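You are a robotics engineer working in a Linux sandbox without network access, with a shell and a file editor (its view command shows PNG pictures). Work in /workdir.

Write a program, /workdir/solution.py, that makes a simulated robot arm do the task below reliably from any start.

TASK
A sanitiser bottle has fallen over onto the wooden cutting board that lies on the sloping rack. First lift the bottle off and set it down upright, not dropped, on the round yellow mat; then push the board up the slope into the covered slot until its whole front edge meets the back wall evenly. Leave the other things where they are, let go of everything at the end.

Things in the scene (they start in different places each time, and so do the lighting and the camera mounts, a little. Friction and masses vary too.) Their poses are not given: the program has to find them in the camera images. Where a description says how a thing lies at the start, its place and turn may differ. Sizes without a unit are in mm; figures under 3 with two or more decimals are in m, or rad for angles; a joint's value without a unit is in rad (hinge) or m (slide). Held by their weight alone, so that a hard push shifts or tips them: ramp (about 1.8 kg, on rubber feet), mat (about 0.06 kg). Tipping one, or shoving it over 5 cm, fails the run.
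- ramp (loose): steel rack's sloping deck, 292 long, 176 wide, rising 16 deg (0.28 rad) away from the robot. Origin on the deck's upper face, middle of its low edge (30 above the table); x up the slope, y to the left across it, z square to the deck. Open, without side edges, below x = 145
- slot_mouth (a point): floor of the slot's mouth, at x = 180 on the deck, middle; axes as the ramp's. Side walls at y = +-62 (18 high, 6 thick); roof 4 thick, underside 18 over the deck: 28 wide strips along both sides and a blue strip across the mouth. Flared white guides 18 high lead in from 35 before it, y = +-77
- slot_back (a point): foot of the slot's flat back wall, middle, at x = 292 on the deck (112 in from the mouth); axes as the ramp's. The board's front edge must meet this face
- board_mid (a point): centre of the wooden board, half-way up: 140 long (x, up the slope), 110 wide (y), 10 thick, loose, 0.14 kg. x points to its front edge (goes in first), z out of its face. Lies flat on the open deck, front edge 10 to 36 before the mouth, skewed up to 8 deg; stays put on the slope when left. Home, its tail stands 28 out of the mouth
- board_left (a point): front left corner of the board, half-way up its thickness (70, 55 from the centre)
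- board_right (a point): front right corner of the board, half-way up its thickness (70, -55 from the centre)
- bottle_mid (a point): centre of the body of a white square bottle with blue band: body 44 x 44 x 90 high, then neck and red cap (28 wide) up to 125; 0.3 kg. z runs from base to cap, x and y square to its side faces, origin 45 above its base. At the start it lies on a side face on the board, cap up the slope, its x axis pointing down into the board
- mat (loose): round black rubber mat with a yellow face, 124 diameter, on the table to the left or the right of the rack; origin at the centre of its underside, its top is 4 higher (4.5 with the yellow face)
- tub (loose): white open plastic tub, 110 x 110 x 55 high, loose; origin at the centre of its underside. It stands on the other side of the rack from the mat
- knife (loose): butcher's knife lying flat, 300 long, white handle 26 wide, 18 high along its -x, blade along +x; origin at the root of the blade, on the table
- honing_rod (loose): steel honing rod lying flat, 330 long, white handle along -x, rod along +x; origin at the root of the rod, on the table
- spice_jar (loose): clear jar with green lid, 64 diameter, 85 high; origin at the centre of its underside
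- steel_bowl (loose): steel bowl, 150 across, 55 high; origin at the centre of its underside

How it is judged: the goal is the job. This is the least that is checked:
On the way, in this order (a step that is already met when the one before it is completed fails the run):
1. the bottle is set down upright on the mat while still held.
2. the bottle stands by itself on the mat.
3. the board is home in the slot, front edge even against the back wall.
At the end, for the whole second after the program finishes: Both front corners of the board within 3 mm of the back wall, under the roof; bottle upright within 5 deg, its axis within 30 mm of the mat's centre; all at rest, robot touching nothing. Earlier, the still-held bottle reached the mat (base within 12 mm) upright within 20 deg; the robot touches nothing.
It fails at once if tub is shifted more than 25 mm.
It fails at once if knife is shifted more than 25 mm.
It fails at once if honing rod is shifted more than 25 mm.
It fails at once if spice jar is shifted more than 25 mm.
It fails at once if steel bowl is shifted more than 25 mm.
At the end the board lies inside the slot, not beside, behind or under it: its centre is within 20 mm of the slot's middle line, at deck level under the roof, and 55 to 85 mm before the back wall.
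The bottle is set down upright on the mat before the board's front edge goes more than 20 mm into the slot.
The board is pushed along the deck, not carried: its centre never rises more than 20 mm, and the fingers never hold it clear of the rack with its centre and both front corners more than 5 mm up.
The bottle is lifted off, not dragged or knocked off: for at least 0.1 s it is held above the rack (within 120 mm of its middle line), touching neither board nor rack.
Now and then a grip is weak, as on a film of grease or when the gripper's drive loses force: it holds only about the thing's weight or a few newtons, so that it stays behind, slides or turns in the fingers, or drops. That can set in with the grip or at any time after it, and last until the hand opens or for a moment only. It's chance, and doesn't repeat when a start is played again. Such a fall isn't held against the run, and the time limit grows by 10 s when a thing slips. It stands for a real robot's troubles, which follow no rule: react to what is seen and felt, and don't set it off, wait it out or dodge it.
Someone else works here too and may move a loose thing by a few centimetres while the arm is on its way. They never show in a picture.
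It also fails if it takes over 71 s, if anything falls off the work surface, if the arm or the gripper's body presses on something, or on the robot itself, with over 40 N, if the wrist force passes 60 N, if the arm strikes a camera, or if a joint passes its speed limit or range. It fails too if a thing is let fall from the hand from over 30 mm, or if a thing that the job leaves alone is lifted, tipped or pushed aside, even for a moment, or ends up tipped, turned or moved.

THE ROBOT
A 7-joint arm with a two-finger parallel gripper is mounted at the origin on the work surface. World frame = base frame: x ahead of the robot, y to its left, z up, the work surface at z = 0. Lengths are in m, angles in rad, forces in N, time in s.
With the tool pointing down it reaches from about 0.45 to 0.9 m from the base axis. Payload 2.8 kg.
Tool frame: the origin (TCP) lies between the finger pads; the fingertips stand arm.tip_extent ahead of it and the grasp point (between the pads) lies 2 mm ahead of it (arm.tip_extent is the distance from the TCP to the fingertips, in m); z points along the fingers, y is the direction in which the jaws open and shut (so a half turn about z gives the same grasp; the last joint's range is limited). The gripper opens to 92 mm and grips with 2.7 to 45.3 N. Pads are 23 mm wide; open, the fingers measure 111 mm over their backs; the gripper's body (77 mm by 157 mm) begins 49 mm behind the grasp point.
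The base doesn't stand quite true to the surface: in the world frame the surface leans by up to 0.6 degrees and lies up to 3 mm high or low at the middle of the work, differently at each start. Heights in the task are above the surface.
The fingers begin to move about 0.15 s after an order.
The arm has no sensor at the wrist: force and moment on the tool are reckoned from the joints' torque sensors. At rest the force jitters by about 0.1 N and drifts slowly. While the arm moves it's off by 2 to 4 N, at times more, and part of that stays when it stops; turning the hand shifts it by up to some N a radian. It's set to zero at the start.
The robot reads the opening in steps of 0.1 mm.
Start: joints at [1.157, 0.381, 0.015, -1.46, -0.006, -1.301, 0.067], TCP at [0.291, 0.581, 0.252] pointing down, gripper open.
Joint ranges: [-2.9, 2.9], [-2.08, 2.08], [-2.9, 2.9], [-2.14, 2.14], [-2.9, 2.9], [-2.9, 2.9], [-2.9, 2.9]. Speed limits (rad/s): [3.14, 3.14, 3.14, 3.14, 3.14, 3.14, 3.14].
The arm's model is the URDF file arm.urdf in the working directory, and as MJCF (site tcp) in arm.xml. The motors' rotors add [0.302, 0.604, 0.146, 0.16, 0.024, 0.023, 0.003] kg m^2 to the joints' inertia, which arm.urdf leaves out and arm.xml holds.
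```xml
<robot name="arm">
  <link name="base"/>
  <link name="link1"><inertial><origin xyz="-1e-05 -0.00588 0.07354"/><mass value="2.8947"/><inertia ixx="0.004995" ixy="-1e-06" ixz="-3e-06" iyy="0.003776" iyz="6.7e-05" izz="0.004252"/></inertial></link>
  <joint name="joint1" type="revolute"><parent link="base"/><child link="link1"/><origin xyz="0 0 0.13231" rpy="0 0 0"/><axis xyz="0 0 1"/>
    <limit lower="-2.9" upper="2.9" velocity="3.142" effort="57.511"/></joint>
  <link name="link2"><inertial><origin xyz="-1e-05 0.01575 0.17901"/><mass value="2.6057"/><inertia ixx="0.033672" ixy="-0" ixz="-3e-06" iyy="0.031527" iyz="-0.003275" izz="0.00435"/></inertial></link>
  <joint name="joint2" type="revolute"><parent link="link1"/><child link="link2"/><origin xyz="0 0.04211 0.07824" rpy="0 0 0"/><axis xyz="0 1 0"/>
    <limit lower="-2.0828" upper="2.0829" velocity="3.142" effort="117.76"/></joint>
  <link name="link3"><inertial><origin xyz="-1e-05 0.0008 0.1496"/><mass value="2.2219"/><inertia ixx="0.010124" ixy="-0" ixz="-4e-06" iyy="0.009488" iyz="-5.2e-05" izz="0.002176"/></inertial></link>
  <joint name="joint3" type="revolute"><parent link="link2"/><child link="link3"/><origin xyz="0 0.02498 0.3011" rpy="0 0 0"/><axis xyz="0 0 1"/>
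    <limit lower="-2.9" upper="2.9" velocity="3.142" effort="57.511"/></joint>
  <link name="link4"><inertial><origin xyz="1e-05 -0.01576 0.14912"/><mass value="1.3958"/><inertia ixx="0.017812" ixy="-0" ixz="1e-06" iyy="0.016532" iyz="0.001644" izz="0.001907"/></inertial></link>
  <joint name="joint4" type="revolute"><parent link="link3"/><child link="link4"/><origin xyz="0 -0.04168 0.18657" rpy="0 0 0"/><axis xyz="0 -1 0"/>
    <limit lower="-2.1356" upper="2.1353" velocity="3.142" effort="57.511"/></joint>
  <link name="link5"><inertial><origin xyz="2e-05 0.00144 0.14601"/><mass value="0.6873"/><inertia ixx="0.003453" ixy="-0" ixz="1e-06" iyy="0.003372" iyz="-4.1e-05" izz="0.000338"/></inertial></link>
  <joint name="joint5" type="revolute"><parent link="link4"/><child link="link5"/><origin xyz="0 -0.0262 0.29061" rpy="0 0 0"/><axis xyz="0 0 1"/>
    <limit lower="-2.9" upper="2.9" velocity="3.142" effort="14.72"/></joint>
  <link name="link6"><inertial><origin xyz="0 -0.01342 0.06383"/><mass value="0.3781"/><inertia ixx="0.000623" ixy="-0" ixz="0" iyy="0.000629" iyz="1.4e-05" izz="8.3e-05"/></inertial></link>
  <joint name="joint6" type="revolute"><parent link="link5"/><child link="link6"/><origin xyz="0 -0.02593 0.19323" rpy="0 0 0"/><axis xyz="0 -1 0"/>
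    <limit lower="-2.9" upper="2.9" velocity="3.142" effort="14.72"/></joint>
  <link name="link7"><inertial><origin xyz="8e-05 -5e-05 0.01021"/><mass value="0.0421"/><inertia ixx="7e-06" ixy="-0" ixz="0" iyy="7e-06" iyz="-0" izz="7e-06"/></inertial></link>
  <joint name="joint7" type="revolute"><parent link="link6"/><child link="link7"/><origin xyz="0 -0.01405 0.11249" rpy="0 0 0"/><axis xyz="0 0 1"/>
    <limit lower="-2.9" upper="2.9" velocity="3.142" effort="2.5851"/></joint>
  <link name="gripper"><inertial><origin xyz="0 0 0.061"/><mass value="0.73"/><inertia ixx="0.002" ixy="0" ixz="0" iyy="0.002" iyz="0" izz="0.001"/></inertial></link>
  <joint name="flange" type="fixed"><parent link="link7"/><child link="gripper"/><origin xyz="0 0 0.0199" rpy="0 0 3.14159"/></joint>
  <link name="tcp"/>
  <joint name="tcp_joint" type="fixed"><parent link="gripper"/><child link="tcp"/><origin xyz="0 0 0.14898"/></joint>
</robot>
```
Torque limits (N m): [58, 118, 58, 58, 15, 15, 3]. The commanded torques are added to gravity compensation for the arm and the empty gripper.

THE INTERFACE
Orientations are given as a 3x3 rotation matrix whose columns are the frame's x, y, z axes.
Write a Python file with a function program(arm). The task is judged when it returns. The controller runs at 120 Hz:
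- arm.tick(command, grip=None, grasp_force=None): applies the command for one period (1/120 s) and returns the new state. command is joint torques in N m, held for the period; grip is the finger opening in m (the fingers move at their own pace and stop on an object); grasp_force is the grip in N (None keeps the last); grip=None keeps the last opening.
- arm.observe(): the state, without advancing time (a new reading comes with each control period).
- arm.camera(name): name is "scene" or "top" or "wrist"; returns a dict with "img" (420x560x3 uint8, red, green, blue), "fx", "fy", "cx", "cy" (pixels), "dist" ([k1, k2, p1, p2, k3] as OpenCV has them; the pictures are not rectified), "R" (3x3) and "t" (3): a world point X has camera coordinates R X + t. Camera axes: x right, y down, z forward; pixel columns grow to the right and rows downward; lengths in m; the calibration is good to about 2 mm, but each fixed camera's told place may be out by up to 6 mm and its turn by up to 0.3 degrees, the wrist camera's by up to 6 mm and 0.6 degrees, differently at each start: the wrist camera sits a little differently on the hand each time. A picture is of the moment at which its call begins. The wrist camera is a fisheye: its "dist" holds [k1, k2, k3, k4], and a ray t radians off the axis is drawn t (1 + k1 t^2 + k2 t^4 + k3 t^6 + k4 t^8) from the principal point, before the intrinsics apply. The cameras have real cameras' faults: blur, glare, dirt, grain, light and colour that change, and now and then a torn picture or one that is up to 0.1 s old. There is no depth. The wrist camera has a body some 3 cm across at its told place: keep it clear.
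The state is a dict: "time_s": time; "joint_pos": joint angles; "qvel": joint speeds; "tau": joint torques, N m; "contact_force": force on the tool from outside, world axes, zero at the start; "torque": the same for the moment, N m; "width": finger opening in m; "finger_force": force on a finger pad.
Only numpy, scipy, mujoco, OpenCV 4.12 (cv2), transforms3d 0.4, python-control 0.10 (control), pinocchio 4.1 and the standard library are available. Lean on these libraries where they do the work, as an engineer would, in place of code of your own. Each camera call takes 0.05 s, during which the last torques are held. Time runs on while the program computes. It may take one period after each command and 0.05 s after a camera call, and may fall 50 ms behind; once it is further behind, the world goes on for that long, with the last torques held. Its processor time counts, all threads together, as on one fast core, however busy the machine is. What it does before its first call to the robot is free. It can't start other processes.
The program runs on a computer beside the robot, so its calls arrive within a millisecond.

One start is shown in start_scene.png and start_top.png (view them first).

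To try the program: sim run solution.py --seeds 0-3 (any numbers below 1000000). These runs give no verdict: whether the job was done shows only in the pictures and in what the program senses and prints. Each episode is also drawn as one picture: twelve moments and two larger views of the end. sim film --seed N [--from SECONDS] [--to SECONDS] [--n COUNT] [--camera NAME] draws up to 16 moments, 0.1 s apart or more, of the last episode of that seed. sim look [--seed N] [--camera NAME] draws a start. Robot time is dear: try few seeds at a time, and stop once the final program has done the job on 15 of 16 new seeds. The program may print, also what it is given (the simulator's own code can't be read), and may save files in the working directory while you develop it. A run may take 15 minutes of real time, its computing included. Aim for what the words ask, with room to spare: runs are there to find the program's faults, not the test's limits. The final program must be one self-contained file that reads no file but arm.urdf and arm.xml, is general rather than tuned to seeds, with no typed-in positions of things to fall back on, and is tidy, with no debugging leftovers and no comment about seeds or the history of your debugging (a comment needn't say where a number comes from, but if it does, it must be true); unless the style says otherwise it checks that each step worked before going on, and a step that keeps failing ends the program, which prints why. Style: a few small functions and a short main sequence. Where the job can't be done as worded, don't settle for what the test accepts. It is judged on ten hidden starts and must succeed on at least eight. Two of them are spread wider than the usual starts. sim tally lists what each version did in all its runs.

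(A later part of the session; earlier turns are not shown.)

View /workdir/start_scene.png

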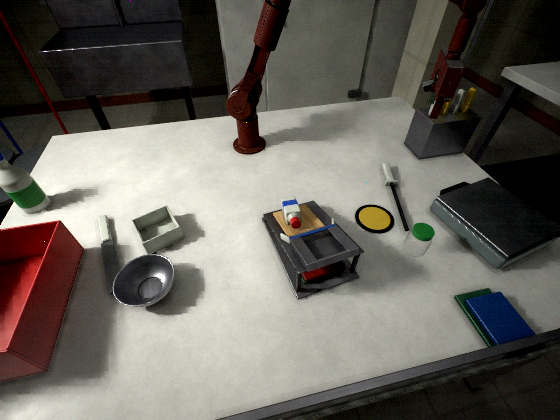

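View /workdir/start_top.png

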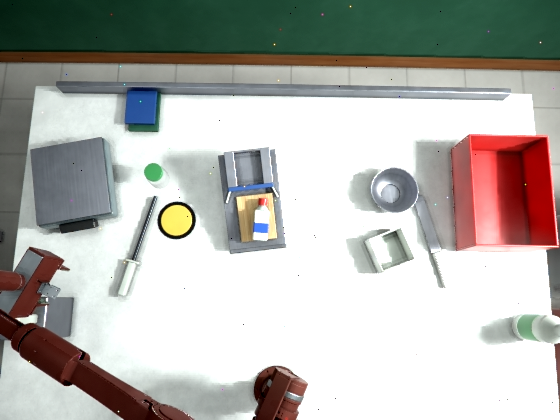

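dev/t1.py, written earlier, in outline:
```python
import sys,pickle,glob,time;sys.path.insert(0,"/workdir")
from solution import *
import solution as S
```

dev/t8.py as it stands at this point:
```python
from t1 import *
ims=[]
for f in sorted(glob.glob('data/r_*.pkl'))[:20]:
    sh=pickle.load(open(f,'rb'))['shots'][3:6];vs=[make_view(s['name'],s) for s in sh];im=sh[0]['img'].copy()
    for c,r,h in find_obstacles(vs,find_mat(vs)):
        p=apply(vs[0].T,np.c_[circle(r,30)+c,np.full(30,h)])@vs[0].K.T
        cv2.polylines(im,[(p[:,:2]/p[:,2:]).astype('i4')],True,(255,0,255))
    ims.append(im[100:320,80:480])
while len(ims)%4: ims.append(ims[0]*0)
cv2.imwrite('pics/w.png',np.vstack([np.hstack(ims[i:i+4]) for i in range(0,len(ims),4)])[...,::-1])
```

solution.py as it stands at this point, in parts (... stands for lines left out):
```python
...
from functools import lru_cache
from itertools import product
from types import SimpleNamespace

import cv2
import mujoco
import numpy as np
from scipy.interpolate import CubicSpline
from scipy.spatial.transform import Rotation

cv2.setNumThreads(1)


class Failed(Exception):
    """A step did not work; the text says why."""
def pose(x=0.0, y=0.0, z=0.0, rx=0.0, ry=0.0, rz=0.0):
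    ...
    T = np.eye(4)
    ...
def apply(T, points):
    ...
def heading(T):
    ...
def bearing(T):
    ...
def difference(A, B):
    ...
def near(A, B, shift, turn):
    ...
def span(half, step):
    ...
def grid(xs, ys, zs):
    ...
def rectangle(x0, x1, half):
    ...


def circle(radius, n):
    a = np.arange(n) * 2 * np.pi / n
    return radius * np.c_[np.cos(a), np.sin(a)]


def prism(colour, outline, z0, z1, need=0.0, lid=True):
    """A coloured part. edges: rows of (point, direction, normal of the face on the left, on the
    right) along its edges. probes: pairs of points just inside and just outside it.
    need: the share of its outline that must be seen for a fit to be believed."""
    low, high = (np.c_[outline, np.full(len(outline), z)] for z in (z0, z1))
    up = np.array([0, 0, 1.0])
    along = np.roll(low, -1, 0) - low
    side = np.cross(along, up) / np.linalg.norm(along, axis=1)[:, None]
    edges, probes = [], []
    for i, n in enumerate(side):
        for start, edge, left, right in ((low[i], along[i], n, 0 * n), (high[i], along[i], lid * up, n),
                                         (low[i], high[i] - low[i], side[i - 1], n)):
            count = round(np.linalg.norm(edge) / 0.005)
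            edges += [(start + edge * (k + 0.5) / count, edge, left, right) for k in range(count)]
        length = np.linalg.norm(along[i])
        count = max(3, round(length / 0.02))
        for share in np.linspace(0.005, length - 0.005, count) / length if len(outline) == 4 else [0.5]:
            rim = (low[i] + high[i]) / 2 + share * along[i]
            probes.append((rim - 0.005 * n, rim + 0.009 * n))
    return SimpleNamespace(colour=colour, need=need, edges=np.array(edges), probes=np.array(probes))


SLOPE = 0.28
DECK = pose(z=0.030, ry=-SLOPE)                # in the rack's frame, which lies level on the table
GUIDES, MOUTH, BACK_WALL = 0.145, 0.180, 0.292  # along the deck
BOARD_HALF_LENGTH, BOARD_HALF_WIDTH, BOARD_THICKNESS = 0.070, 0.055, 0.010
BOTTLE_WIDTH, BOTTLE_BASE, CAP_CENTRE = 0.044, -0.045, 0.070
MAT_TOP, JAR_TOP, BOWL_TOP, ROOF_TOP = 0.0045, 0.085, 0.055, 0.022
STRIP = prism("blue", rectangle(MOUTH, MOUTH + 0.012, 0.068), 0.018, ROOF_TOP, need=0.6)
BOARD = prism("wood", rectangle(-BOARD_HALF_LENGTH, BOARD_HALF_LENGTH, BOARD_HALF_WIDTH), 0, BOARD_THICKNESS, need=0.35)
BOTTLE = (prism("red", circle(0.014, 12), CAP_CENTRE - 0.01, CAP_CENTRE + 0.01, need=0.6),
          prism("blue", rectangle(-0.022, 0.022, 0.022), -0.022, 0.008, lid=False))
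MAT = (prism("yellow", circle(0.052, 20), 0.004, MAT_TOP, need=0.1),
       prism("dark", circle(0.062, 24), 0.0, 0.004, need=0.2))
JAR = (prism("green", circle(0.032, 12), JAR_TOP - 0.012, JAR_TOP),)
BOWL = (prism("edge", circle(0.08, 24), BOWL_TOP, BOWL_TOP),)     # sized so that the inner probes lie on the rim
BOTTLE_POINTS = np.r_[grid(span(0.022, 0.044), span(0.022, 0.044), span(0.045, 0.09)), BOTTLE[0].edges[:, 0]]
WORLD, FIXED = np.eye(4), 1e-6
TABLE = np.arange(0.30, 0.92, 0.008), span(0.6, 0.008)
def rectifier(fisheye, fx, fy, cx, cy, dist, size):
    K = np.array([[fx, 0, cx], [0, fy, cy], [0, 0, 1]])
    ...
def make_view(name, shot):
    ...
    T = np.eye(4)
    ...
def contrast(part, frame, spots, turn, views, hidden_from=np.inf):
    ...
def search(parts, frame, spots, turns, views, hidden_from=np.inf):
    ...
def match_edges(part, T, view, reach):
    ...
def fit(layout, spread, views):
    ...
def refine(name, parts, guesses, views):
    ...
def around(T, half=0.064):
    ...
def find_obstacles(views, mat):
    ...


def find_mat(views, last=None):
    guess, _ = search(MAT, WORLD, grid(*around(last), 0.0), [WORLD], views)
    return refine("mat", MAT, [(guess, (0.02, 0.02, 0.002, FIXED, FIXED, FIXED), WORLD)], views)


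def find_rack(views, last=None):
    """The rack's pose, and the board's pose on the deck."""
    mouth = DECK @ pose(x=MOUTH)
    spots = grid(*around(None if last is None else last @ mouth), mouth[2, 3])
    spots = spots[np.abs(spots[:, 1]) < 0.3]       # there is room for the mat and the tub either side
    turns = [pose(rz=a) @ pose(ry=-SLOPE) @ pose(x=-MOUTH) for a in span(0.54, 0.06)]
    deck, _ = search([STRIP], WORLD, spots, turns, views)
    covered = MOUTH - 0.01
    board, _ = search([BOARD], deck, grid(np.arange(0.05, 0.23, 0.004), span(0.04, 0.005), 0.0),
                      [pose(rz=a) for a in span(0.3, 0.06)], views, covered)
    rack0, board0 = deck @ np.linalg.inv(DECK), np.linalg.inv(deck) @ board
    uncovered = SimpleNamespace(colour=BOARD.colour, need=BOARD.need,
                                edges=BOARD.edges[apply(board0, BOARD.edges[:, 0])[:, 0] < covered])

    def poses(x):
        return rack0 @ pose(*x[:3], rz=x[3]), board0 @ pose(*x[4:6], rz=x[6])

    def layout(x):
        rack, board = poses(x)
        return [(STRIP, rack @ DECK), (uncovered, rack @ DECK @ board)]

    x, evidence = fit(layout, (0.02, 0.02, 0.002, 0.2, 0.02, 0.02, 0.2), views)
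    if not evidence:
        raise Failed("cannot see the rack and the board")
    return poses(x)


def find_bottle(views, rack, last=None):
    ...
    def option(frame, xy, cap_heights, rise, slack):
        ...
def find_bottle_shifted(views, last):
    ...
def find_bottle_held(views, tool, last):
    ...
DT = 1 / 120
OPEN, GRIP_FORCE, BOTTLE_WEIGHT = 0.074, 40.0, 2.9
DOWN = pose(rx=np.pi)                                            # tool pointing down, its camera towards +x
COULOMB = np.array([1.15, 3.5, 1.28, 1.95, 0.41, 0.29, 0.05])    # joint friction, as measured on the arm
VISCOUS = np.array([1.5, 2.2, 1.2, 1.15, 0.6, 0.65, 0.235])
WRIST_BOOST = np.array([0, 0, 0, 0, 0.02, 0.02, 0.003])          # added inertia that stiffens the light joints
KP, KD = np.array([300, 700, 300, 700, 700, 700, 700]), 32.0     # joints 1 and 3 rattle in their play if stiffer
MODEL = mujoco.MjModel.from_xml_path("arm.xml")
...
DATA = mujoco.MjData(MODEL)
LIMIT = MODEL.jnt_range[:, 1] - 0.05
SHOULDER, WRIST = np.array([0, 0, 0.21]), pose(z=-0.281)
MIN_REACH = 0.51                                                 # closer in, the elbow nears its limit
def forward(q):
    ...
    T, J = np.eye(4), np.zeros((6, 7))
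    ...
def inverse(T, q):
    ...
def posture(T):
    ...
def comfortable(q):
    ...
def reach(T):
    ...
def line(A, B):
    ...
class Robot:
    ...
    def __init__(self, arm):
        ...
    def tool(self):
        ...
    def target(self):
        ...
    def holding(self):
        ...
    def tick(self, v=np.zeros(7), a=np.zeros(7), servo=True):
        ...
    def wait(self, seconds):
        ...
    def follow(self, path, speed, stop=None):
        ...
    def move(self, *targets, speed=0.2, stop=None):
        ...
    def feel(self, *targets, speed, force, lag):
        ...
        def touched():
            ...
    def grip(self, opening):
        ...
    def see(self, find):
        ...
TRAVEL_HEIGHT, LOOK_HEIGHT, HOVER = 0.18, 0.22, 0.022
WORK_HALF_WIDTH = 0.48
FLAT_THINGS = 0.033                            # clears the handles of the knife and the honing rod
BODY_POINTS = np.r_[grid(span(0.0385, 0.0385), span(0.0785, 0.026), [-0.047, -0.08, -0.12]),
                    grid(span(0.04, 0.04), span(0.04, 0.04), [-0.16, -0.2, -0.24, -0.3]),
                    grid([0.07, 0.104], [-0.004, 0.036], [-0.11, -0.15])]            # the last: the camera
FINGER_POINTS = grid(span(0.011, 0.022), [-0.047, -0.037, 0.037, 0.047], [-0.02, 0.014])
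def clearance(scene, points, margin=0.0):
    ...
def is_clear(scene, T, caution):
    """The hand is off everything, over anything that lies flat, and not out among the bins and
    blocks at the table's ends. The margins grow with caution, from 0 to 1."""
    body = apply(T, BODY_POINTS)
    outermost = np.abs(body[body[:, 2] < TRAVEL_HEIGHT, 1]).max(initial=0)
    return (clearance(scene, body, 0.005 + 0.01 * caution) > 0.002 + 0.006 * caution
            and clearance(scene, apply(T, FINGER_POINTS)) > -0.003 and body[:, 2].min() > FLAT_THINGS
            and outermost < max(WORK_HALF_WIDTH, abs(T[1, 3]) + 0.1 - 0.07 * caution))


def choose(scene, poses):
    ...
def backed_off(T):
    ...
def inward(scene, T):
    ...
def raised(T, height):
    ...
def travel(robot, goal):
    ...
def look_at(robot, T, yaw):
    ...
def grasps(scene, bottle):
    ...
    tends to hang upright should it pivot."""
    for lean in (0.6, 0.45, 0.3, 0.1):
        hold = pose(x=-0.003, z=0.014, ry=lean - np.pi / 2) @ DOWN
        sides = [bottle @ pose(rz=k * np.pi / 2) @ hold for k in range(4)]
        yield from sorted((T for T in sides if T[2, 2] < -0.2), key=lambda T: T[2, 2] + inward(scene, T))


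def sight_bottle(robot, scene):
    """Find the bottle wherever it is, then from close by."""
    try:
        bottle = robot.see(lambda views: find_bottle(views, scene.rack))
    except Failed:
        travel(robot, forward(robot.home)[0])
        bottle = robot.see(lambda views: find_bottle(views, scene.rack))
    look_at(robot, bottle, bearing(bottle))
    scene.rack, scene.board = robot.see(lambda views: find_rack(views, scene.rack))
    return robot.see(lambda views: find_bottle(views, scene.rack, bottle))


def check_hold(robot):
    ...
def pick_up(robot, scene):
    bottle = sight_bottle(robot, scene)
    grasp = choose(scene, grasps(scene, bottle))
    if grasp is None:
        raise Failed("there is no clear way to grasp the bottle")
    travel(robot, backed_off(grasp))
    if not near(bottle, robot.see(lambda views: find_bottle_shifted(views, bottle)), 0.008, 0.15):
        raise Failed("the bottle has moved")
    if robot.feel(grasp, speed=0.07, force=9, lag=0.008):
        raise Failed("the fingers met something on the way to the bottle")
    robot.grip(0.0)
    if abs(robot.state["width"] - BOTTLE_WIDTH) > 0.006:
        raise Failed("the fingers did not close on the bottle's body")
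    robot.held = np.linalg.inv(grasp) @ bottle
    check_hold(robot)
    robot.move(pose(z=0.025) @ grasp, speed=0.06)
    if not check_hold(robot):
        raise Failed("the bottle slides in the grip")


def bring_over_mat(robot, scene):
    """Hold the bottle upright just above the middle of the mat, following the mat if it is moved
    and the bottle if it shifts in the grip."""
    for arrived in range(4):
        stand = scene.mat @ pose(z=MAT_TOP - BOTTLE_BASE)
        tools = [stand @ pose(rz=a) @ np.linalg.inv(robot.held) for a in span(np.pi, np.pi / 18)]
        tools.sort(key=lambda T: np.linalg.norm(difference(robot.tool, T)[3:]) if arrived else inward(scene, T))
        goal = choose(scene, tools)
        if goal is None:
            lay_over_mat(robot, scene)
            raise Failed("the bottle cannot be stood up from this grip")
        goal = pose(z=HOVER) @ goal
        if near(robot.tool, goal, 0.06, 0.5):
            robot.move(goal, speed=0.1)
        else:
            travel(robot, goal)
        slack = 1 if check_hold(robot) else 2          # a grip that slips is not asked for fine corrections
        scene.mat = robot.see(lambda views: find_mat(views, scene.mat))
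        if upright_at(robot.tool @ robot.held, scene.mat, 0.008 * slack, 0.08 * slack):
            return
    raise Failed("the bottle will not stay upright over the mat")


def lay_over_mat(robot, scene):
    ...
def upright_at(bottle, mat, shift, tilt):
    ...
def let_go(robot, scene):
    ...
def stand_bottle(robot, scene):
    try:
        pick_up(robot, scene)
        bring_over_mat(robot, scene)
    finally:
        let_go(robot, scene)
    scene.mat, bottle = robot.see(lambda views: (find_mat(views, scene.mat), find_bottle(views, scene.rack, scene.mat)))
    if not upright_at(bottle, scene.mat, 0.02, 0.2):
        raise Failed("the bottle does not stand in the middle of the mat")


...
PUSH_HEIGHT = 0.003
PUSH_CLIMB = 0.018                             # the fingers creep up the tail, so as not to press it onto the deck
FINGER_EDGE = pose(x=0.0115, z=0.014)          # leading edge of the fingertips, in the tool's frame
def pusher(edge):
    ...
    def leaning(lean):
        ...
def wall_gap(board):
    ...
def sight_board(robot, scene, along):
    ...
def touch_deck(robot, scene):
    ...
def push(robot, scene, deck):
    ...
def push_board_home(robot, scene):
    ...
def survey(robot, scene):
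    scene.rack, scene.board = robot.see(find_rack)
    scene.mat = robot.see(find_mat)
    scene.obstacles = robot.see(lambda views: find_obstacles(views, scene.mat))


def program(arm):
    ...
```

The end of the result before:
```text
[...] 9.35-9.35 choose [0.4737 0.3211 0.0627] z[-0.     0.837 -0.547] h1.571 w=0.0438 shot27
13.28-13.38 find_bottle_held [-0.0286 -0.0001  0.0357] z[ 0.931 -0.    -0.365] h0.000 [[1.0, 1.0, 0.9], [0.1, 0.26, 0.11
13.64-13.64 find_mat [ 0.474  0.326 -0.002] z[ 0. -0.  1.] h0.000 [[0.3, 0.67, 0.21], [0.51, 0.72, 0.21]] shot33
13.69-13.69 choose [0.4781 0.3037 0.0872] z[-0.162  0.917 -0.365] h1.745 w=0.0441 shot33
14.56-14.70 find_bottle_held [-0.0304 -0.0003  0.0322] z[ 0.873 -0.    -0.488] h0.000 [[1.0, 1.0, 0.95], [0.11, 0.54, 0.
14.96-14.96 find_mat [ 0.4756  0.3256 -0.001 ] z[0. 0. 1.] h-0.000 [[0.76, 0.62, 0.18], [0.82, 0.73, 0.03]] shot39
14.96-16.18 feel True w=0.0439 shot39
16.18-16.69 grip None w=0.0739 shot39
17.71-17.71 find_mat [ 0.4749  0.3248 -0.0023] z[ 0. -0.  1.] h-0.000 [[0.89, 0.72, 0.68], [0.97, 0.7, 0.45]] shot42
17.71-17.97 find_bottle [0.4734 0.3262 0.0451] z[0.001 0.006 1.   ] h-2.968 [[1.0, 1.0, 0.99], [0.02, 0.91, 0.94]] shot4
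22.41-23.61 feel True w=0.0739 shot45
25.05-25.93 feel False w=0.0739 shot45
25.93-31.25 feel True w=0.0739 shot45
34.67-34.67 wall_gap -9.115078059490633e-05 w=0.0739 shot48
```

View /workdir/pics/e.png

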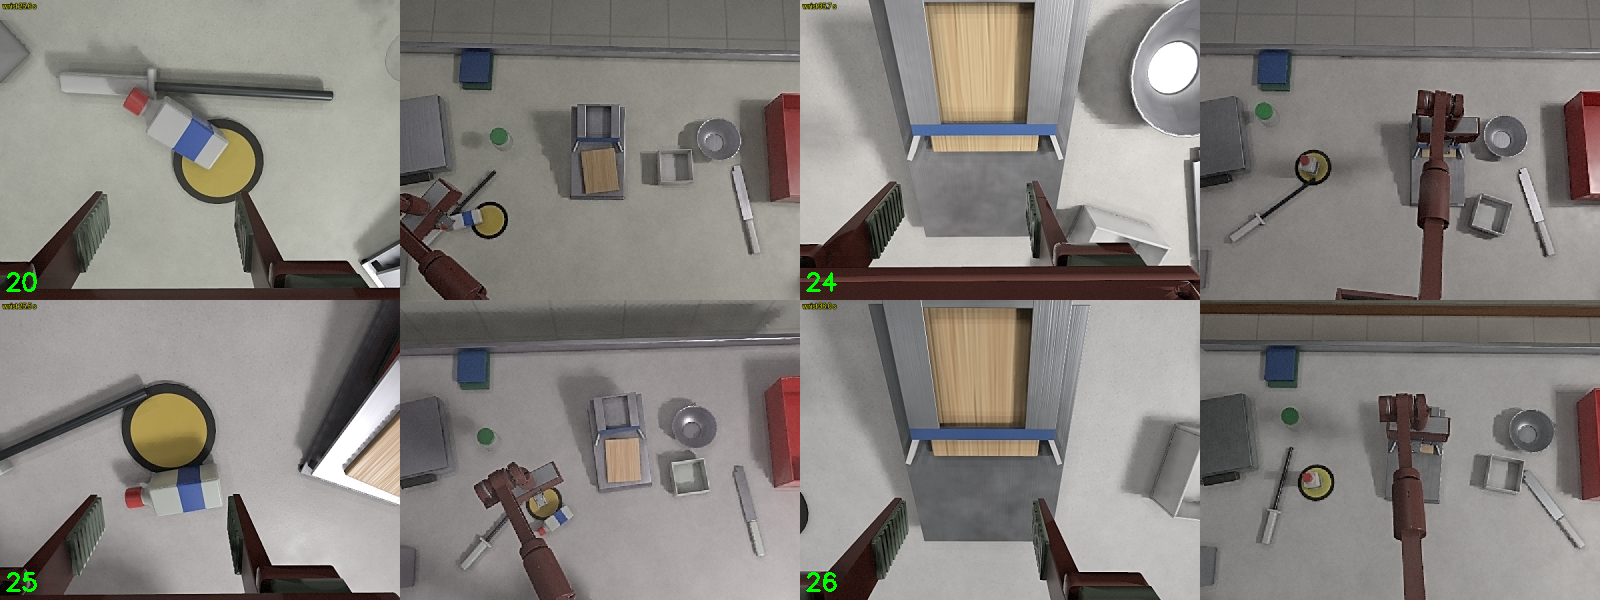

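```bash
cd /workdir; python - <<'E'
s=open('solution.py').read()
def rep(a,b):
    global s
    assert a in s,a
    s=s.replace(a,b)
rep("abs(T[1, 3]) + 0.1 - 0.07 * caution","abs(T[1, 3]) + 0.15 - 0.12 * caution")
rep('''def find_rack(''','''def find_free_spot(views, mat):
    """A small shift from the mat's middle that keeps the bottle off anything lying across the mat."""
    face, shifts = disc(0.042), disc(0.011)
    gaps = np.full(len(shifts), 0.036)
    for view in views:
        pixel = apply(view.T @ mat @ pose(z=MAT_TOP), face) @ view.K.T
        yellow = cv2.remap(view.map("yellow"), np.float32([pixel[:, :2] / pixel[:, 2:]]), None, cv2.INTER_LINEAR)[0]
        if np.median(yellow) > 0.15:
            covered = face[yellow < 0.35 * np.median(yellow)]
            gaps = np.minimum(gaps, cdist(shifts, covered).min(1, initial=np.inf))
    return pose(*shifts[np.argmax(gaps - 0.3 * np.linalg.norm(shifts, axis=1))])


def find_rack(''')
rep('''def prism(''','''def disc(radius):
    points = grid(span(0.06, 0.002), span(0.06, 0.002), 0.0)
    return points[np.linalg.norm(points, axis=1) < radius]


def prism(''')
rep("from scipy.spatial.transform","from scipy.spatial.distance import cdist\nfrom scipy.spatial.transform")
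rep('''    for arrived in range(4):
        stand = scene.mat @ pose(z=MAT_TOP - BOTTLE_BASE)
''','''    for arrived in range(4):
        stand = scene.mat @ scene.spot @ pose(z=MAT_TOP - BOTTLE_BASE)
''')
rep("robot.held, scene.mat, 0.008 * slack","robot.held, scene.mat @ scene.spot, 0.006 * slack")
rep("upright_at(bottle, scene.mat, 0.02, 0.2)","upright_at(bottle, scene.mat, 0.023, 0.2)")
rep('''def sight_bottle(''','''def sight_mat(robot, scene):
    scene.mat = robot.see(find_mat)
    scene.spot, scene.obstacles = robot.see(lambda views: (find_free_spot(views, scene.mat),
                                                           find_obstacles(views, scene.mat)))


def sight_bottle(''')
rep('''    scene.mat = robot.see(find_mat)
    scene.obstacles = robot.see(lambda views: find_obstacles(views, scene.mat))
''','''    scene.mat = robot.see(find_mat)
    scene.obstacles = robot.see(lambda views: find_obstacles(views, scene.mat))
''')
a=s.index('def sight_mat(');b=s.index('def sight_bottle(')
s=s[:a]+'''def sight_mat(robot, scene):
    """Find the mat again, for it may have been moved, and a free spot on it."""
    scene.mat = robot.see(lambda views: find_mat(views, scene.mat))
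    scene.spot = robot.see(lambda views: find_free_spot(views, scene.mat))


'''+s[b:]
rep('''    travel(robot, backed_off(grasp))
''','''    travel(robot, backed_off(grasp))
    sight_mat(robot, scene)
''')
open('solution.py','w').write(s)
E
cat > dev/t9.py <<'E'
from t1 import *
for f in sorted(glob.glob('data/r_*.pkl')):
    sh=pickle.load(open(f,'rb'))['shots'];vs=[make_view(s['name'],s) for s in sh[3:6]];m=find_mat(vs)
    vs=[make_view(s['name'],s) for s in sh[15:18]];m2=find_mat(vs,m);print(f,m2[:2,3],(m2-m)[:2,3],find_free_spot(vs,m2)[:2,3])
E
python dev/t9.py; cat solution.py
```

```text
data/r_05859.pkl [0.4191 0.249 ] [0.0003 0.0028] [-0.002 -0.004]
data/r_15295.pkl [0.3541 0.3839] [-0.0203  0.0152] [-0.004 -0.008]
data/r_18196.pkl [ 0.4528 -0.3689] [ 0.0001 -0.0001] [0. 0.]
data/r_27667.pkl [ 0.5216 -0.2479] [-0.0006  0.0004] [0. 0.]
data/r_40856.pkl [0.4952 0.3268] [-0.0017  0.0033] [0. 0.]
data/r_45406.pkl [0.4402 0.2607] [-0.012   0.0205] [0. 0.]
data/r_49788.pkl [ 0.5422 -0.3069] [ 0.0001 -0.    ] [-0.01   0.004]
data/r_51700.pkl [ 0.4623 -0.3881] [-0.0002  0.0002] [0. 0.]
data/r_57242.pkl [ 0.5168 -0.2454] [-0.0007  0.0003] [-0.004  0.01 ]
data/r_61854.pkl [ 0.5124 -0.2967] [-0.0003  0.001 ] [-0.01   0.004]
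data/r_66269.pkl [0.3998 0.2186] [0.0009 0.0028] [-0.004 -0.01 ]
data/r_82814.pkl [0.475  0.3267] [0.0015 0.0014] [0. 0.]
data/r_84210.pkl [ 0.5345 -0.4132] [0.0003 0.0001] [-0.01   0.002]
data/r_85788.pkl [0.4515 0.3018] [-0.0014  0.0004] [0. 0.]
data/r_90920.pkl [0.5338 0.3208] [-0.0325 -0.0155] [0. 0.]
"""Stand the fallen bottle on the mat, then push the cutting board home into the rack's slot.

Things are found by fitting the outlines of their coloured parts to all cameras at once; heights
and the back wall are found by touch. Poses are 4x4 matrices, lengths are in m, angles in rad.
"""
from functools import lru_cache
from itertools import product
from types import SimpleNamespace

import cv2
import mujoco
import numpy as np
from scipy.interpolate import CubicSpline
from scipy.spatial.distance import cdist
from scipy.spatial.transform import Rotation

cv2.setNumThreads(1)


class Failed(Exception):
    """A step did not work; the text says why."""


# ---------------------------------------------------------------- geometry

def pose(x=0.0, y=0.0, z=0.0, rx=0.0, ry=0.0, rz=0.0):
    """Pose from a position and a rotation vector."""
    T = np.eye(4)
    T[:3, :3] = cv2.Rodrigues(np.array([rx, ry, rz], float))[0]
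    T[:3, 3] = x, y, z
    return T


def apply(T, points):
    return points @ T[:3, :3].T + T[:3, 3]


def heading(T):
    return np.arctan2(T[1, 0], T[0, 0])


def bearing(T):
    return np.arctan2(T[1, 3], T[0, 3])


def difference(A, B):
    """Shift and rotation vector that lead from pose A to pose B, in world axes."""
    return np.r_[B[:3, 3] - A[:3, 3], Rotation.from_matrix(B[:3, :3] @ A[:3, :3].T).as_rotvec()]


def near(A, B, shift, turn):
    d = difference(A, B)
    return np.linalg.norm(d[:3]) < shift and np.linalg.norm(d[3:]) < turn


def span(half, step):
    return np.arange(-half, half + step / 2, step)


def grid(xs, ys, zs):
    return np.stack(np.meshgrid(xs, ys, zs), -1).reshape(-1, 3)


def rectangle(x0, x1, half):
    return np.array([[x0, -half], [x1, -half], [x1, half], [x0, half]])


def circle(radius, n):
    a = np.arange(n) * 2 * np.pi / n
    return radius * np.c_[np.cos(a), np.sin(a)]


def disc(radius):
    points = grid(span(0.06, 0.002), span(0.06, 0.002), 0.0)
    return points[np.linalg.norm(points, axis=1) < radius]


def prism(colour, outline, z0, z1, need=0.0, lid=True):
    """A coloured part. edges: rows of (point, direction, normal of the face on the left, on the
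    right) along its edges. probes: pairs of points just inside and just outside it.
    need: the share of its outline that must be seen for a fit to be believed."""
    low, high = (np.c_[outline, np.full(len(outline), z)] for z in (z0, z1))
    up = np.array([0, 0, 1.0])
    along = np.roll(low, -1, 0) - low
    side = np.cross(along, up) / np.linalg.norm(along, axis=1)[:, None]
    edges, probes = [], []
    for i, n in enumerate(side):
        for start, edge, left, right in ((low[i], along[i], n, 0 * n), (high[i], along[i], lid * up, n),
                                         (low[i], high[i] - low[i], side[i - 1], n)):
            count = round(np.linalg.norm(edge) / 0.005)
            edges += [(start + edge * (k + 0.5) / count, edge, left, right) for k in range(count)]
        length = np.linalg.norm(along[i])
        count = max(3, round(length / 0.02))
        for share in np.linspace(0.005, length - 0.005, count) / length if len(outline) == 4 else [0.5]:
            rim = (low[i] + high[i]) / 2 + share * along[i]
            probes.append((rim - 0.005 * n, rim + 0.009 * n))
    return SimpleNamespace(colour=colour, need=need, edges=np.array(edges), probes=np.array(probes))


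SLOPE = 0.28
DECK = pose(z=0.030, ry=-SLOPE)                # in the rack's frame, which lies level on the table
GUIDES, MOUTH, BACK_WALL = 0.145, 0.180, 0.292  # along the deck
BOARD_HALF_LENGTH, BOARD_HALF_WIDTH, BOARD_THICKNESS = 0.070, 0.055, 0.010
BOTTLE_WIDTH, BOTTLE_BASE, CAP_CENTRE = 0.044, -0.045, 0.070
MAT_TOP, JAR_TOP, BOWL_TOP, ROOF_TOP = 0.0045, 0.085, 0.055, 0.022

STRIP = prism("blue", rectangle(MOUTH, MOUTH + 0.012, 0.068), 0.018, ROOF_TOP, need=0.6)
BOARD = prism("wood", rectangle(-BOARD_HALF_LENGTH, BOARD_HALF_LENGTH, BOARD_HALF_WIDTH), 0, BOARD_THICKNESS, need=0.35)
BOTTLE = (prism("red", circle(0.014, 12), CAP_CENTRE - 0.01, CAP_CENTRE + 0.01, need=0.6),
          prism("blue", rectangle(-0.022, 0.022, 0.022), -0.022, 0.008, lid=False))
MAT = (prism("yellow", circle(0.052, 20), 0.004, MAT_TOP, need=0.1),
       prism("dark", circle(0.062, 24), 0.0, 0.004, need=0.2))
JAR = (prism("green", circle(0.032, 12), JAR_TOP - 0.012, JAR_TOP),)
BOWL = (prism("edge", circle(0.08, 24), BOWL_TOP, BOWL_TOP),)     # sized so that the inner probes lie on the rim
BOTTLE_POINTS = np.r_[grid(span(0.022, 0.044), span(0.022, 0.044), span(0.045, 0.09)), BOTTLE[0].edges[:, 0]]


# ---------------------------------------------------------------- vision

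WORLD, FIXED = np.eye(4), 1e-6
TABLE = np.arange(0.30, 0.92, 0.008), span(0.6, 0.008)


@lru_cache
def rectifier(fisheye, fx, fy, cx, cy, dist, size):
    K = np.array([[fx, 0, cx], [0, fy, cy], [0, 0, 1]])
    lens = cv2.fisheye if fisheye else cv2
    return K, lens.initUndistortRectifyMap(K, np.array(dist), np.eye(3), K, size, cv2.CV_16SC2)


def make_view(name, shot):
    """A picture as a pinhole view, white-balanced, with a map of each colour's strength."""
    K, maps = rectifier(name == "wrist", shot["fx"], shot["fy"], shot["cx"], shot["cy"],
                        tuple(shot["dist"]), shot["img"].shape[1::-1])
    sample = shot["img"][100:-20:6, 60:-60:6].reshape(-1, 3) + 1.0
    level = np.float32(np.percentile(sample, 75))
    sample = sample[sample.max(1) <= max(235, np.percentile(sample.max(1), 5))]      # not blown out
    sample = sample[sample.mean(1) >= np.median(sample.mean(1))]
    tint = np.median(sample / sample.mean(1)[:, None], 0)
    channels = cv2.split(cv2.remap(shot["img"], *maps, cv2.INTER_LINEAR, borderMode=cv2.BORDER_REPLICATE))
    r, g, b = (cv2.GaussianBlur(c * np.float32(1 / t), (0, 0), 1.2 if name == "wrist" else 0.6)
               for c, t in zip(channels, tint))
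    value = np.maximum(np.maximum(r, g), b) + 0.2 * level + 1
    colours = {"blue": lambda: np.maximum((b - (r + g) / 2) / value, -0.12),
               "red": lambda: np.maximum(np.minimum(r - 2 * g + b, r - b) / value, 0),
               "wood": lambda: np.maximum(np.minimum(r - b, 4 * (g - b)) / value, 0),
               "yellow": lambda: np.maximum(2 * (np.minimum(r, g) - b) / (value + level), 0),
               "green": lambda: np.maximum((g - np.maximum(r, b)) / value, 0),
               "dark": lambda: 0.5 * level / (value + 0.3 * level),
               "edge": lambda: np.minimum(cv2.morphologyEx(g, cv2.MORPH_GRADIENT, np.ones((3, 3))) / value, 0.3)}
    T = np.eye(4)
    T[:3, :3], T[:3, 3] = shot["R"], shot["t"]
    return SimpleNamespace(name=name, K=K, T=T, map=lru_cache(lambda colour: colours[colour]()))


def contrast(part, frame, spots, turn, views, hidden_from=np.inf):
    """How much more of the part's colour lies inside it than around it, at each spot.
    Probes beyond x = hidden_from in the frame do not count."""
    score, probes = np.zeros(len(spots)), apply(turn, part.probes.reshape(-1, 3))
    for view in views:
        P = view.K @ (view.T @ frame)[:3]
        offsets = (P[:, :3] @ probes.T).astype(np.float32)
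        for first in range(0, len(spots), 400):
            some = spots[first:first + 400]
            u, v, w = (P[:, :3] @ some.T + P[:, 3:]).astype(np.float32)[..., None] + offsets[:, None]
            w = np.maximum(w, 1e-3)
            value = cv2.remap(view.map(part.colour), u / w, v / w, cv2.INTER_NEAREST)
            shown = some[:, :1] + probes[1::2, 0] < hidden_from
            score[first:first + 400] += np.maximum(((value[:, ::2] - value[:, 1::2]) * shown).mean(1), 0)
    return score


def search(parts, frame, spots, turns, views, hidden_from=np.inf):
    """The pose frame @ spot @ turn that shows the parts best, and its score. Many spots are first
    thinned out by the first part alone."""
    if len(spots) > 800:
        spots = spots[np.argsort(contrast(parts[0], frame, spots, turns[len(turns) // 2], views))[-200:]]
    scores = np.array([np.prod([contrast(part, frame, spots, turn, views, hidden_from) + 0.1 * (part.need == 0)
                                for part in parts], 0) for turn in turns])
    i, j = np.unravel_index(scores.argmax(), scores.shape)
    return frame @ pose(*spots[j]) @ turns[i], scores[i, j]


def match_edges(part, T, view, reach):
    """Look across the part's outline, at pose T in the camera's frame, for where its colour ends."""
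    points, direction, left, right = part.edges.swapaxes(0, 1)
    eye = np.linalg.inv(T)[:3, 3] - points
    left, right = (left * eye).sum(1) > 0, (right * eye).sum(1) > 0
    X, image = apply(T, points), view.map(part.colour)
    pixel = X @ view.K[:2].T / X[:, 2:]
    shown = (left != right) & (X[:, 2] > 0.03) & ((pixel > 3) & (pixel < np.array(image.shape[::-1]) - 4)).all(1)
    if shown.sum() < 4:
        return None
    X, pixel = X[shown], pixel[shown]
    normal = np.cross(X, np.where(left[shown, None], 1, -1) * direction[shown] @ T[:3, :3].T)[:, :2]
    normal /= np.linalg.norm(normal, axis=1)[:, None] + 1e-12
    radius = max(reach * view.K[0, 0] / X[:, 2].mean(), 2.0)
    steps = np.arange(-int(radius) - 3, int(radius) + 4)
    lines = (pixel[:, None] + steps[:, None] * normal[:, None]).astype(np.float32)
    profile = cv2.remap(image, lines, None, cv2.INTER_LINEAR, borderMode=cv2.BORDER_REPLICATE)
    drop = (profile[:, :-4] + profile[:, 1:-3] - profile[:, 3:-1] - profile[:, 4:]) / 2
    steps = steps[2:-2]
    best = 1 + np.argmax((drop * np.exp(-0.5 * (steps / radius) ** 2))[:, 1:-1], 1)
    before, peak, after = (drop[np.arange(len(X)), best + k] for k in (-1, 0, 1))
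    offset = steps[best] + np.clip((after - before) / (2 * np.maximum(2 * peak - before - after, 1e-6)), -1, 1)
    return SimpleNamespace(points=points[shown], X=X, normal=normal, offset=offset, radius=radius,
                           strength=np.clip((peak - 0.03) / 0.1, 0, 1))


def fit(layout, spread, views):
    """Fit x, which starts at zero with the given spread, so that the (part, pose) pairs of layout(x)
    lie on the colour edges. Each camera's mounting error is estimated along with it.
    Returns x and the evidence for it, which is zero if too little of a part was seen."""
    n = len(spread)
    mounts = [[0.003] * 3 + [0.005 if view.name == "wrist" else 0.0025] * 3 for view in views]
    prior = 1 / np.r_[spread, np.ravel(mounts)] ** 2
    x = np.zeros(len(prior))
    for reach in (0.015, 0.012, 0.008, 0.005, 0.003, 0.003):
        H, gradient = np.diag(prior), -prior * x
        nudged = [layout(x[:n] + 1e-5 * e) for e in np.eye(n)]
        confirmed = np.zeros((len(nudged[0]), len(views)))
        for (i, (part, T)), (j, view) in product(enumerate(layout(x[:n])), enumerate(views)):
            mount = slice(n + 6 * j, n + 6 * j + 6)
            camera = pose(*x[mount]) @ view.T
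            m = match_edges(part, camera @ T, view, reach)
            if m is None:
                continue
            ray = np.c_[m.normal, -(m.normal * m.X[:, :2]).sum(1) / m.X[:, 2]] * view.K[0, 0] / m.X[:, 2:]
            J = np.zeros((len(ray), len(x)))
            J[:, mount] = np.c_[ray, np.cross(m.X, ray)]
            for k in range(n):
                J[:, k] = ((apply(camera @ nudged[k][i][1], m.points) - m.X) * ray).sum(1) / 1e-5
            # Blur swells or shrinks a whole outline by about a pixel: an offset common to all of it is no misfit.
            misfit = np.abs(m.offset - np.clip(np.median(m.offset), -1, 1)) / m.radius
            agree = m.strength / (1 + (misfit / 0.4) ** 2)
            weight = agree * agree.mean() / (0.4 * m.radius) ** 2
            W = np.diag(weight) - np.outer(weight, weight) / (weight.sum() + 1)
            H += J.T @ W @ J
            gradient += J.T @ (W @ m.offset)
            confirmed[i, j] = (m.strength * (misfit < 0.5)).sum() / max(len(ray), 12)
        x += np.linalg.solve(H, gradient)
    fit.debug = (layout(x[:n]), x[n:].reshape(-1, 6), confirmed)
    seen = np.linalg.norm(confirmed, axis=1)
    return x[:n], seen.sum() * all(share >= part.need for share, (part, _) in zip(seen, nudged[0]))


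def refine(name, parts, guesses, views):
    """Pose of a rigid thing, from the first guess unless a later one ends up clearly better.
    A guess is (pose, how far it may be out along and about some axes, those axes)."""
    best, to_beat = None, 0
    for guess, spread, axes in guesses:
        centre = pose(*(guess - axes)[:3, 3]) @ axes
        local = np.linalg.inv(centre) @ guess
        x, evidence = fit(lambda x: [(part, centre @ pose(*x) @ local) for part in parts], spread, views)
        if evidence > to_beat:
            best, to_beat = centre @ pose(*x) @ local, evidence * 1.15
    if best is None:
        raise Failed(f"cannot see the {name}")
    return best


def around(T, half=0.064):
    """The whole table, or the part of it near a pose, as x and y values."""
    return TABLE if T is None else (T[0, 3] + span(half, 0.006), T[1, 3] + span(half, 0.006))


def find_obstacles(views, mat):
    """The things that stand tall enough to meet the hand, as (centre, radius, height)."""
    found, spots = [], grid(*TABLE, 0.0)
    for parts, radius, height in ((JAR, 0.036, JAR_TOP), (BOWL, 0.075, BOWL_TOP)):
        beside_mat = spots[np.linalg.norm(spots - mat[:3, 3], axis=1) > radius + 0.05]
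        nudges = [pose(*shift) for shift in grid(span(0.004, 0.004), span(0.004, 0.004), 0.0)]
        found.append((search(parts, WORLD, beside_mat, nudges, views)[0][:2, 3], radius, height))
    return found


def find_mat(views, last=None):
    guess, _ = search(MAT, WORLD, grid(*around(last), 0.0), [WORLD], views)
    return refine("mat", MAT, [(guess, (0.02, 0.02, 0.002, FIXED, FIXED, FIXED), WORLD)], views)


def find_free_spot(views, mat):
    """A small shift from the mat's middle that keeps the bottle off anything lying across the mat."""
    face, shifts = disc(0.042), disc(0.011)
    gaps = np.full(len(shifts), 0.036)
    for view in views:
        pixel = apply(view.T @ mat @ pose(z=MAT_TOP), face) @ view.K.T
        yellow = cv2.remap(view.map("yellow"), np.float32([pixel[:, :2] / pixel[:, 2:]]), None, cv2.INTER_LINEAR)[0]
< truncated lines 304-502 >
...  raise Failed("the hand ran into something")
            if stop and stop():
                self.wait(0.05)
                return True
        self.wait(0.05)
        return False

    def move(self, *targets, speed=0.2, stop=None):
        """Move the tool along straight lines."""
        path, here = [self.q], self.target
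        for target in targets:
            for here in line(here, target):
                path.append(inverse(here, path[-1]))
                if path[-1] is None:
                    raise Failed("the way is out of reach")
        return self.follow(path[1:], speed, stop)

    def feel(self, *targets, speed, force, lag):
        """Move slowly until the tool meets a force or lags behind. True if it did."""
        way = difference(self.target, targets[-1])[:3]
        way /= np.linalg.norm(way)
        felt = []

        def touched():
            felt.append(-self.force @ way)
            behind = (self.target - self.tool)[:3, 3] @ way
            return behind > lag or (len(felt) > 36 and felt[-1] - np.median(felt[18:][-150:]) > force)

        return self.move(*targets, speed=speed, stop=touched)

    def grip(self, opening):
        self.opening = opening
        self.wait(0.3)
        for _ in range(20):
            width = self.state["width"]
            self.wait(0.06)
            if abs(self.state["width"] - width) < 3e-4:
                break

    def see(self, find):
        """Give find() a view from each camera; pictures can be torn, so it gets three tries."""
        for tries_left in (2, 1, 0):
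            self.wait(0.1)
            shots = {name: self.arm.camera(name) for name in ("top", "scene", "wrist")}
            try:
                return find([make_view(*shot) for shot in shots.items()])
            except Failed:
                if not tries_left:
                    raise
            finally:
                self.state = self.arm.observe()


# ---------------------------------------------------------------- keeping clear

TRAVEL_HEIGHT, LOOK_HEIGHT, HOVER = 0.18, 0.22, 0.022
WORK_HALF_WIDTH = 0.48
FLAT_THINGS = 0.033                            # clears the handles of the knife and the honing rod
BODY_POINTS = np.r_[grid(span(0.0385, 0.0385), span(0.0785, 0.026), [-0.047, -0.08, -0.12]),
                    grid(span(0.04, 0.04), span(0.04, 0.04), [-0.16, -0.2, -0.24, -0.3]),
                    grid([0.07, 0.104], [-0.004, 0.036], [-0.11, -0.15])]            # the last: the camera
FINGER_POINTS = grid(span(0.011, 0.022), [-0.047, -0.037, 0.037, 0.047], [-0.02, 0.014])


def clearance(scene, points, margin=0.0):
    """Least height of the points over the table, the rack and the obstacles, these widened by margin."""
    x, y, z = apply(np.linalg.inv(scene.rack), points).T
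    deck = DECK[2, 3] + x * np.tan(SLOPE) + np.where(x + margin > GUIDES * np.cos(SLOPE), ROOF_TOP, BOARD_THICKNESS)
    floor = np.where((x > -margin) & (x < BACK_WALL + margin) & (np.abs(y) < 0.088 + margin), deck, 0)
    for centre, radius, height in scene.obstacles:
        floor = np.maximum(floor, height * (np.linalg.norm(points[:, :2] - centre, axis=1) < radius + margin))
    return (z - floor).min()


def is_clear(scene, T, caution):
    """The hand is off everything, over anything that lies flat, and not out among the bins and
    blocks at the table's ends. The margins grow with caution, from 0 to 1."""
    body = apply(T, BODY_POINTS)
    outermost = np.abs(body[body[:, 2] < TRAVEL_HEIGHT, 1]).max(initial=0)
    return (clearance(scene, body, 0.005 + 0.01 * caution) > 0.002 + 0.006 * caution
            and clearance(scene, apply(T, FINGER_POINTS)) > -0.003 and body[:, 2].min() > FLAT_THINGS
            and outermost < max(WORK_HALF_WIDTH, abs(T[1, 3]) + 0.15 - 0.12 * caution))


def choose(scene, poses):
    """The first tool pose that leaves the hand clear and can be reached from above, or None."""
    for caution, T in product((1, 0), poses):
        both = T, backed_off(T)
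        entries = (posture(raised(P, TRAVEL_HEIGHT)) for P in both)
        if (all(is_clear(scene, P, caution) for P in both)
                and all(q is not None and all(comfortable(inverse(P, q)) for P in both) for q in entries)):
            return T
    return None


def backed_off(T):
    return pose(z=0.04) @ T @ pose(z=-0.035)


def inward(scene, T):
    """Distance of the wrist from the free ground between the robot and the rack."""
    return np.linalg.norm((T @ WRIST)[:2, 3] - scene.rack[:2, 3] / 2)


def raised(T, height):
    return pose(z=max(0.0, height - T[2, 3])) @ T


def travel(robot, goal):
    """Go to a tool pose, over the top of the things on the table."""
    above = raised(goal, TRAVEL_HEIGHT)
    if robot.target[2, 3] < TRAVEL_HEIGHT - 0.015:
        robot.move(raised(robot.target, TRAVEL_HEIGHT))
    q = posture(above)
    if q is None:
        raise Failed("the place is out of reach")
    path = []
    for between in np.linspace(robot.q, q, 12)[1:]:
        path.append(inverse(raised(forward(between)[0], TRAVEL_HEIGHT - 0.015), between))
        if path[-1] is None:
            raise Failed("the way is out of reach")
    robot.follow(path, speed=0.3 if robot.holding else 0.5)
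    if above[2, 3] > goal[2, 3]:
        robot.move(goal)


def look_at(robot, T, yaw):
    """Put the wrist camera over a pose."""
    x, y = T[:2, 3] * max(1, 0.46 / np.linalg.norm(T[:2, 3]))
    travel(robot, pose(x, y, LOOK_HEIGHT, rz=yaw) @ DOWN)


# ---------------------------------------------------------------- the bottle

def grasps(scene, bottle):
    """Tool poses across the bottle's body, best first. A hand that leans towards the cap is still
    well above the table when the bottle stands upright, and a bottle held above its middle
    tends to hang upright should it pivot."""
    for lean in (0.6, 0.45, 0.3, 0.1):
        hold = pose(x=-0.003, z=0.014, ry=lean - np.pi / 2) @ DOWN
        sides = [bottle @ pose(rz=k * np.pi / 2) @ hold for k in range(4)]
        yield from sorted((T for T in sides if T[2, 2] < -0.2), key=lambda T: T[2, 2] + inward(scene, T))


def sight_mat(robot, scene):
    """Find the mat again, for it may have been moved, and a free spot on it."""
    scene.mat = robot.see(lambda views: find_mat(views, scene.mat))
    scene.spot = robot.see(lambda views: find_free_spot(views, scene.mat))


def sight_bottle(robot, scene):
    """Find the bottle wherever it is, then from close by."""
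    try:
        bottle = robot.see(lambda views: find_bottle(views, scene.rack))
    except Failed:
        travel(robot, forward(robot.home)[0])
        bottle = robot.see(lambda views: find_bottle(views, scene.rack))
    look_at(robot, bottle, bearing(bottle))
    scene.rack, scene.board = robot.see(lambda views: find_rack(views, scene.rack))
    return robot.see(lambda views: find_bottle(views, scene.rack, bottle))


def check_hold(robot):
    """Update where the bottle sits in the hand; True if it has stayed in place."""
    if not robot.holding:
        raise Failed("the bottle slipped out of the hand")
    before = robot.held
    robot.held = robot.see(lambda views: find_bottle_held(views, robot.tool, before))
    return near(before, robot.held, 0.006, 0.12)


def pick_up(robot, scene):
    bottle = sight_bottle(robot, scene)
    grasp = choose(scene, grasps(scene, bottle))
    if grasp is None:
        raise Failed("there is no clear way to grasp the bottle")
    travel(robot, backed_off(grasp))
    sight_mat(robot, scene)
    if not near(bottle, robot.see(lambda views: find_bottle_shifted(views, bottle)), 0.008, 0.15):
        raise Failed("the bottle has moved")
    if robot.feel(grasp, speed=0.07, force=9, lag=0.008):
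        raise Failed("the fingers met something on the way to the bottle")
    robot.grip(0.0)
    if abs(robot.state["width"] - BOTTLE_WIDTH) > 0.006:
        raise Failed("the fingers did not close on the bottle's body")
    robot.held = np.linalg.inv(grasp) @ bottle
    check_hold(robot)
    robot.move(pose(z=0.025) @ grasp, speed=0.06)
    if not check_hold(robot):
        raise Failed("the bottle slides in the grip")


def bring_over_mat(robot, scene):
    """Hold the bottle upright just above the middle of the mat, following the mat if it is moved
    and the bottle if it shifts in the grip."""
    for arrived in range(4):
        stand = scene.mat @ scene.spot @ pose(z=MAT_TOP - BOTTLE_BASE)
        tools = [stand @ pose(rz=a) @ np.linalg.inv(robot.held) for a in span(np.pi, np.pi / 18)]
        tools.sort(key=lambda T: np.linalg.norm(difference(robot.tool, T)[3:]) if arrived else inward(scene, T))
        goal = choose(scene, tools)
        if goal is None:
            lay_over_mat(robot, scene)
            raise Failed("the bottle cannot be stood up from this grip")
        goal = pose(z=HOVER) @ goal
        if near(robot.tool, goal, 0.06, 0.5):
            robot.move(goal, speed=0.1)
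        else:
            travel(robot, goal)
        slack = 1 if check_hold(robot) else 2          # a grip that slips is not asked for fine corrections
        scene.mat = robot.see(lambda views: find_mat(views, scene.mat))
        if upright_at(robot.tool @ robot.held, scene.mat @ scene.spot, 0.006 * slack, 0.08 * slack):
            return
    raise Failed("the bottle will not stay upright over the mat")


def lay_over_mat(robot, scene):
    """Hold the bottle level just above the mat, cap away from the robot, where it is easy to grasp anew."""
    rest = scene.mat @ pose(z=MAT_TOP + BOTTLE_WIDTH / 2, rz=bearing(scene.mat))
    tools = [rest @ pose(rz=a) @ pose(x=-0.015, ry=np.pi / 2) @ pose(rz=k * np.pi / 2) @ np.linalg.inv(robot.held)
             for a, k in product((0, 0.5, -0.5, 1, -1, 1.5, -1.5), range(4))]
    goal = choose(scene, tools)
    if goal is not None:
        travel(robot, pose(z=HOVER) @ goal)


def upright_at(bottle, mat, shift, tilt):
    return bottle[2, 2] > np.cos(tilt) and np.linalg.norm((bottle - mat)[:2, 3]) < shift


def let_go(robot, scene):
    """Lower whatever is held until it rests, open the hand and back away."""
    if robot.holding:
        depth = max(0.0, clearance(scene, apply(robot.tool @ robot.held, BOTTLE_POINTS))) + 0.016
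        robot.feel(pose(z=-depth) @ robot.target, speed=0.025, force=4.5, lag=0.005)
    robot.held = None
    if robot.opening < OPEN:
        robot.q = np.array(robot.state["joint_pos"])
        robot.grip(OPEN)
    if robot.tool[2, 3] < TRAVEL_HEIGHT - 0.015:
        robot.move(backed_off(robot.target), speed=0.15)


def stand_bottle(robot, scene):
    try:
        pick_up(robot, scene)
        bring_over_mat(robot, scene)
    finally:
        let_go(robot, scene)
    scene.mat, bottle = robot.see(lambda views: (find_mat(views, scene.mat), find_bottle(views, scene.rack, scene.mat)))
    if not upright_at(bottle, scene.mat, 0.023, 0.2):
        raise Failed("the bottle does not stand in the middle of the mat")


# ---------------------------------------------------------------- the board

PUSH_HEIGHT = 0.003
PUSH_CLIMB = 0.018                             # the fingers creep up the tail, so as not to press it onto the deck
FINGER_EDGE = pose(x=0.0115, z=0.014)          # leading edge of the fingertips, in the tool's frame


def pusher(edge):
    """Tool pose that puts the fingertips' leading edge at a pose on the deck. The hand stands square
    to the deck, or leans up the slope as far as the elbow's range makes it."""
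    def leaning(lean):
        return edge @ pose(ry=lean) @ DOWN @ np.linalg.inv(FINGER_EDGE)

    leans = np.linspace(0, 0.8, 9)
    return leaning(np.interp(MIN_REACH, [reach(leaning(lean)) for lean in leans], leans))


def wall_gap(board):
    """Distance from the back wall of the board's front corner that is further from it."""
    return BACK_WALL - apply(board, grid(BOARD_HALF_LENGTH, [-BOARD_HALF_WIDTH, BOARD_HALF_WIDTH], 0.0))[:, 0].min()


def sight_board(robot, scene, along):
    look_at(robot, scene.rack @ DECK @ pose(x=along), heading(scene.rack))
    scene.rack, scene.board = robot.see(lambda views: find_rack(views, scene.rack))


def touch_deck(robot, scene):
    """The deck's pose, its height corrected by touching the top of the board."""
    deck = scene.rack @ DECK
    spot = deck @ scene.board @ pose(x=min(0.0, MOUTH - 0.018 - scene.board[0, 3]), z=BOARD_THICKNESS)
    above = pusher(spot @ pose(z=0.018))
    robot.move(above)
    if not robot.feel(pose(*-0.03 * deck[:3, 2]) @ above, speed=0.02, force=3.5, lag=0.003):
        raise Failed("did not feel the board")
    error = (np.linalg.inv(spot) @ robot.tool @ FINGER_EDGE)[2, 3]
    if abs(error) > 0.008:
        raise Failed("the board is not where it was seen")
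    robot.move(above, speed=0.1)
    return deck @ pose(z=error)


def push(robot, scene, deck):
    """Push on the tail with both fingers, which keeps the board square to the hand, and steer it
    onto the slot's middle line on the way to the back wall."""
    tail = scene.board @ pose(x=-BOARD_HALF_LENGTH, z=PUSH_HEIGHT)
    start = pusher(deck @ tail @ pose(x=-0.018))
    robot.move(pose(*0.025 * deck[:3, 2]) @ start, speed=0.15)
    if robot.feel(start, speed=0.04, force=5, lag=0.004):
        raise Failed("the fingers met something behind the board")
    x0, y0, home = tail[0, 3], tail[1, 3], BACK_WALL - 2 * BOARD_HALF_LENGTH
    steering = max(0.01, min(0.06, home - x0))
    way = []
    for x in np.arange(x0, home + 0.03, 0.01):
        left = max(0.0, 1 - (x - x0) / steering)
        way.append(pusher(deck @ pose(x, left * y0, PUSH_HEIGHT + PUSH_CLIMB * (x - x0), rz=left * heading(tail))))
    robot.feel(*way, speed=0.03, force=7, lag=0.010)
    robot.wait(0.3)


def push_board_home(robot, scene):
    sight_board(robot, scene, scene.board[0, 3] + 0.01)
    try:
        push(robot, scene, touch_deck(robot, scene))
    finally:
        back = pose(*-0.015 * (scene.rack @ DECK)[:3, 0]) @ robot.tool
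        robot.move(back, pose(z=0.03) @ back, speed=0.1)
    sight_board(robot, scene, MOUTH - 0.02)
    if wall_gap(scene.board) > 0.002:
        raise Failed(f"a corner of the board is {1000 * wall_gap(scene.board):.1f} mm short of the back wall")


# ---------------------------------------------------------------- the job

def survey(robot, scene):
    scene.rack, scene.board = robot.see(find_rack)
    scene.mat = robot.see(find_mat)
    scene.obstacles = robot.see(lambda views: find_obstacles(views, scene.mat))


def program(arm):
    robot, scene = Robot(arm), SimpleNamespace()
    for step in (survey, stand_bottle, push_board_home):
        for _ in range(4):
            try:
                step(robot, scene)
                break
            except Failed as why:
                print(f"{step.__name__}: {why}")
        else:
            print(f"Stopping: {step.__name__} keeps failing.")
            return
    print("The bottle stands on the mat and the board is home.")
```

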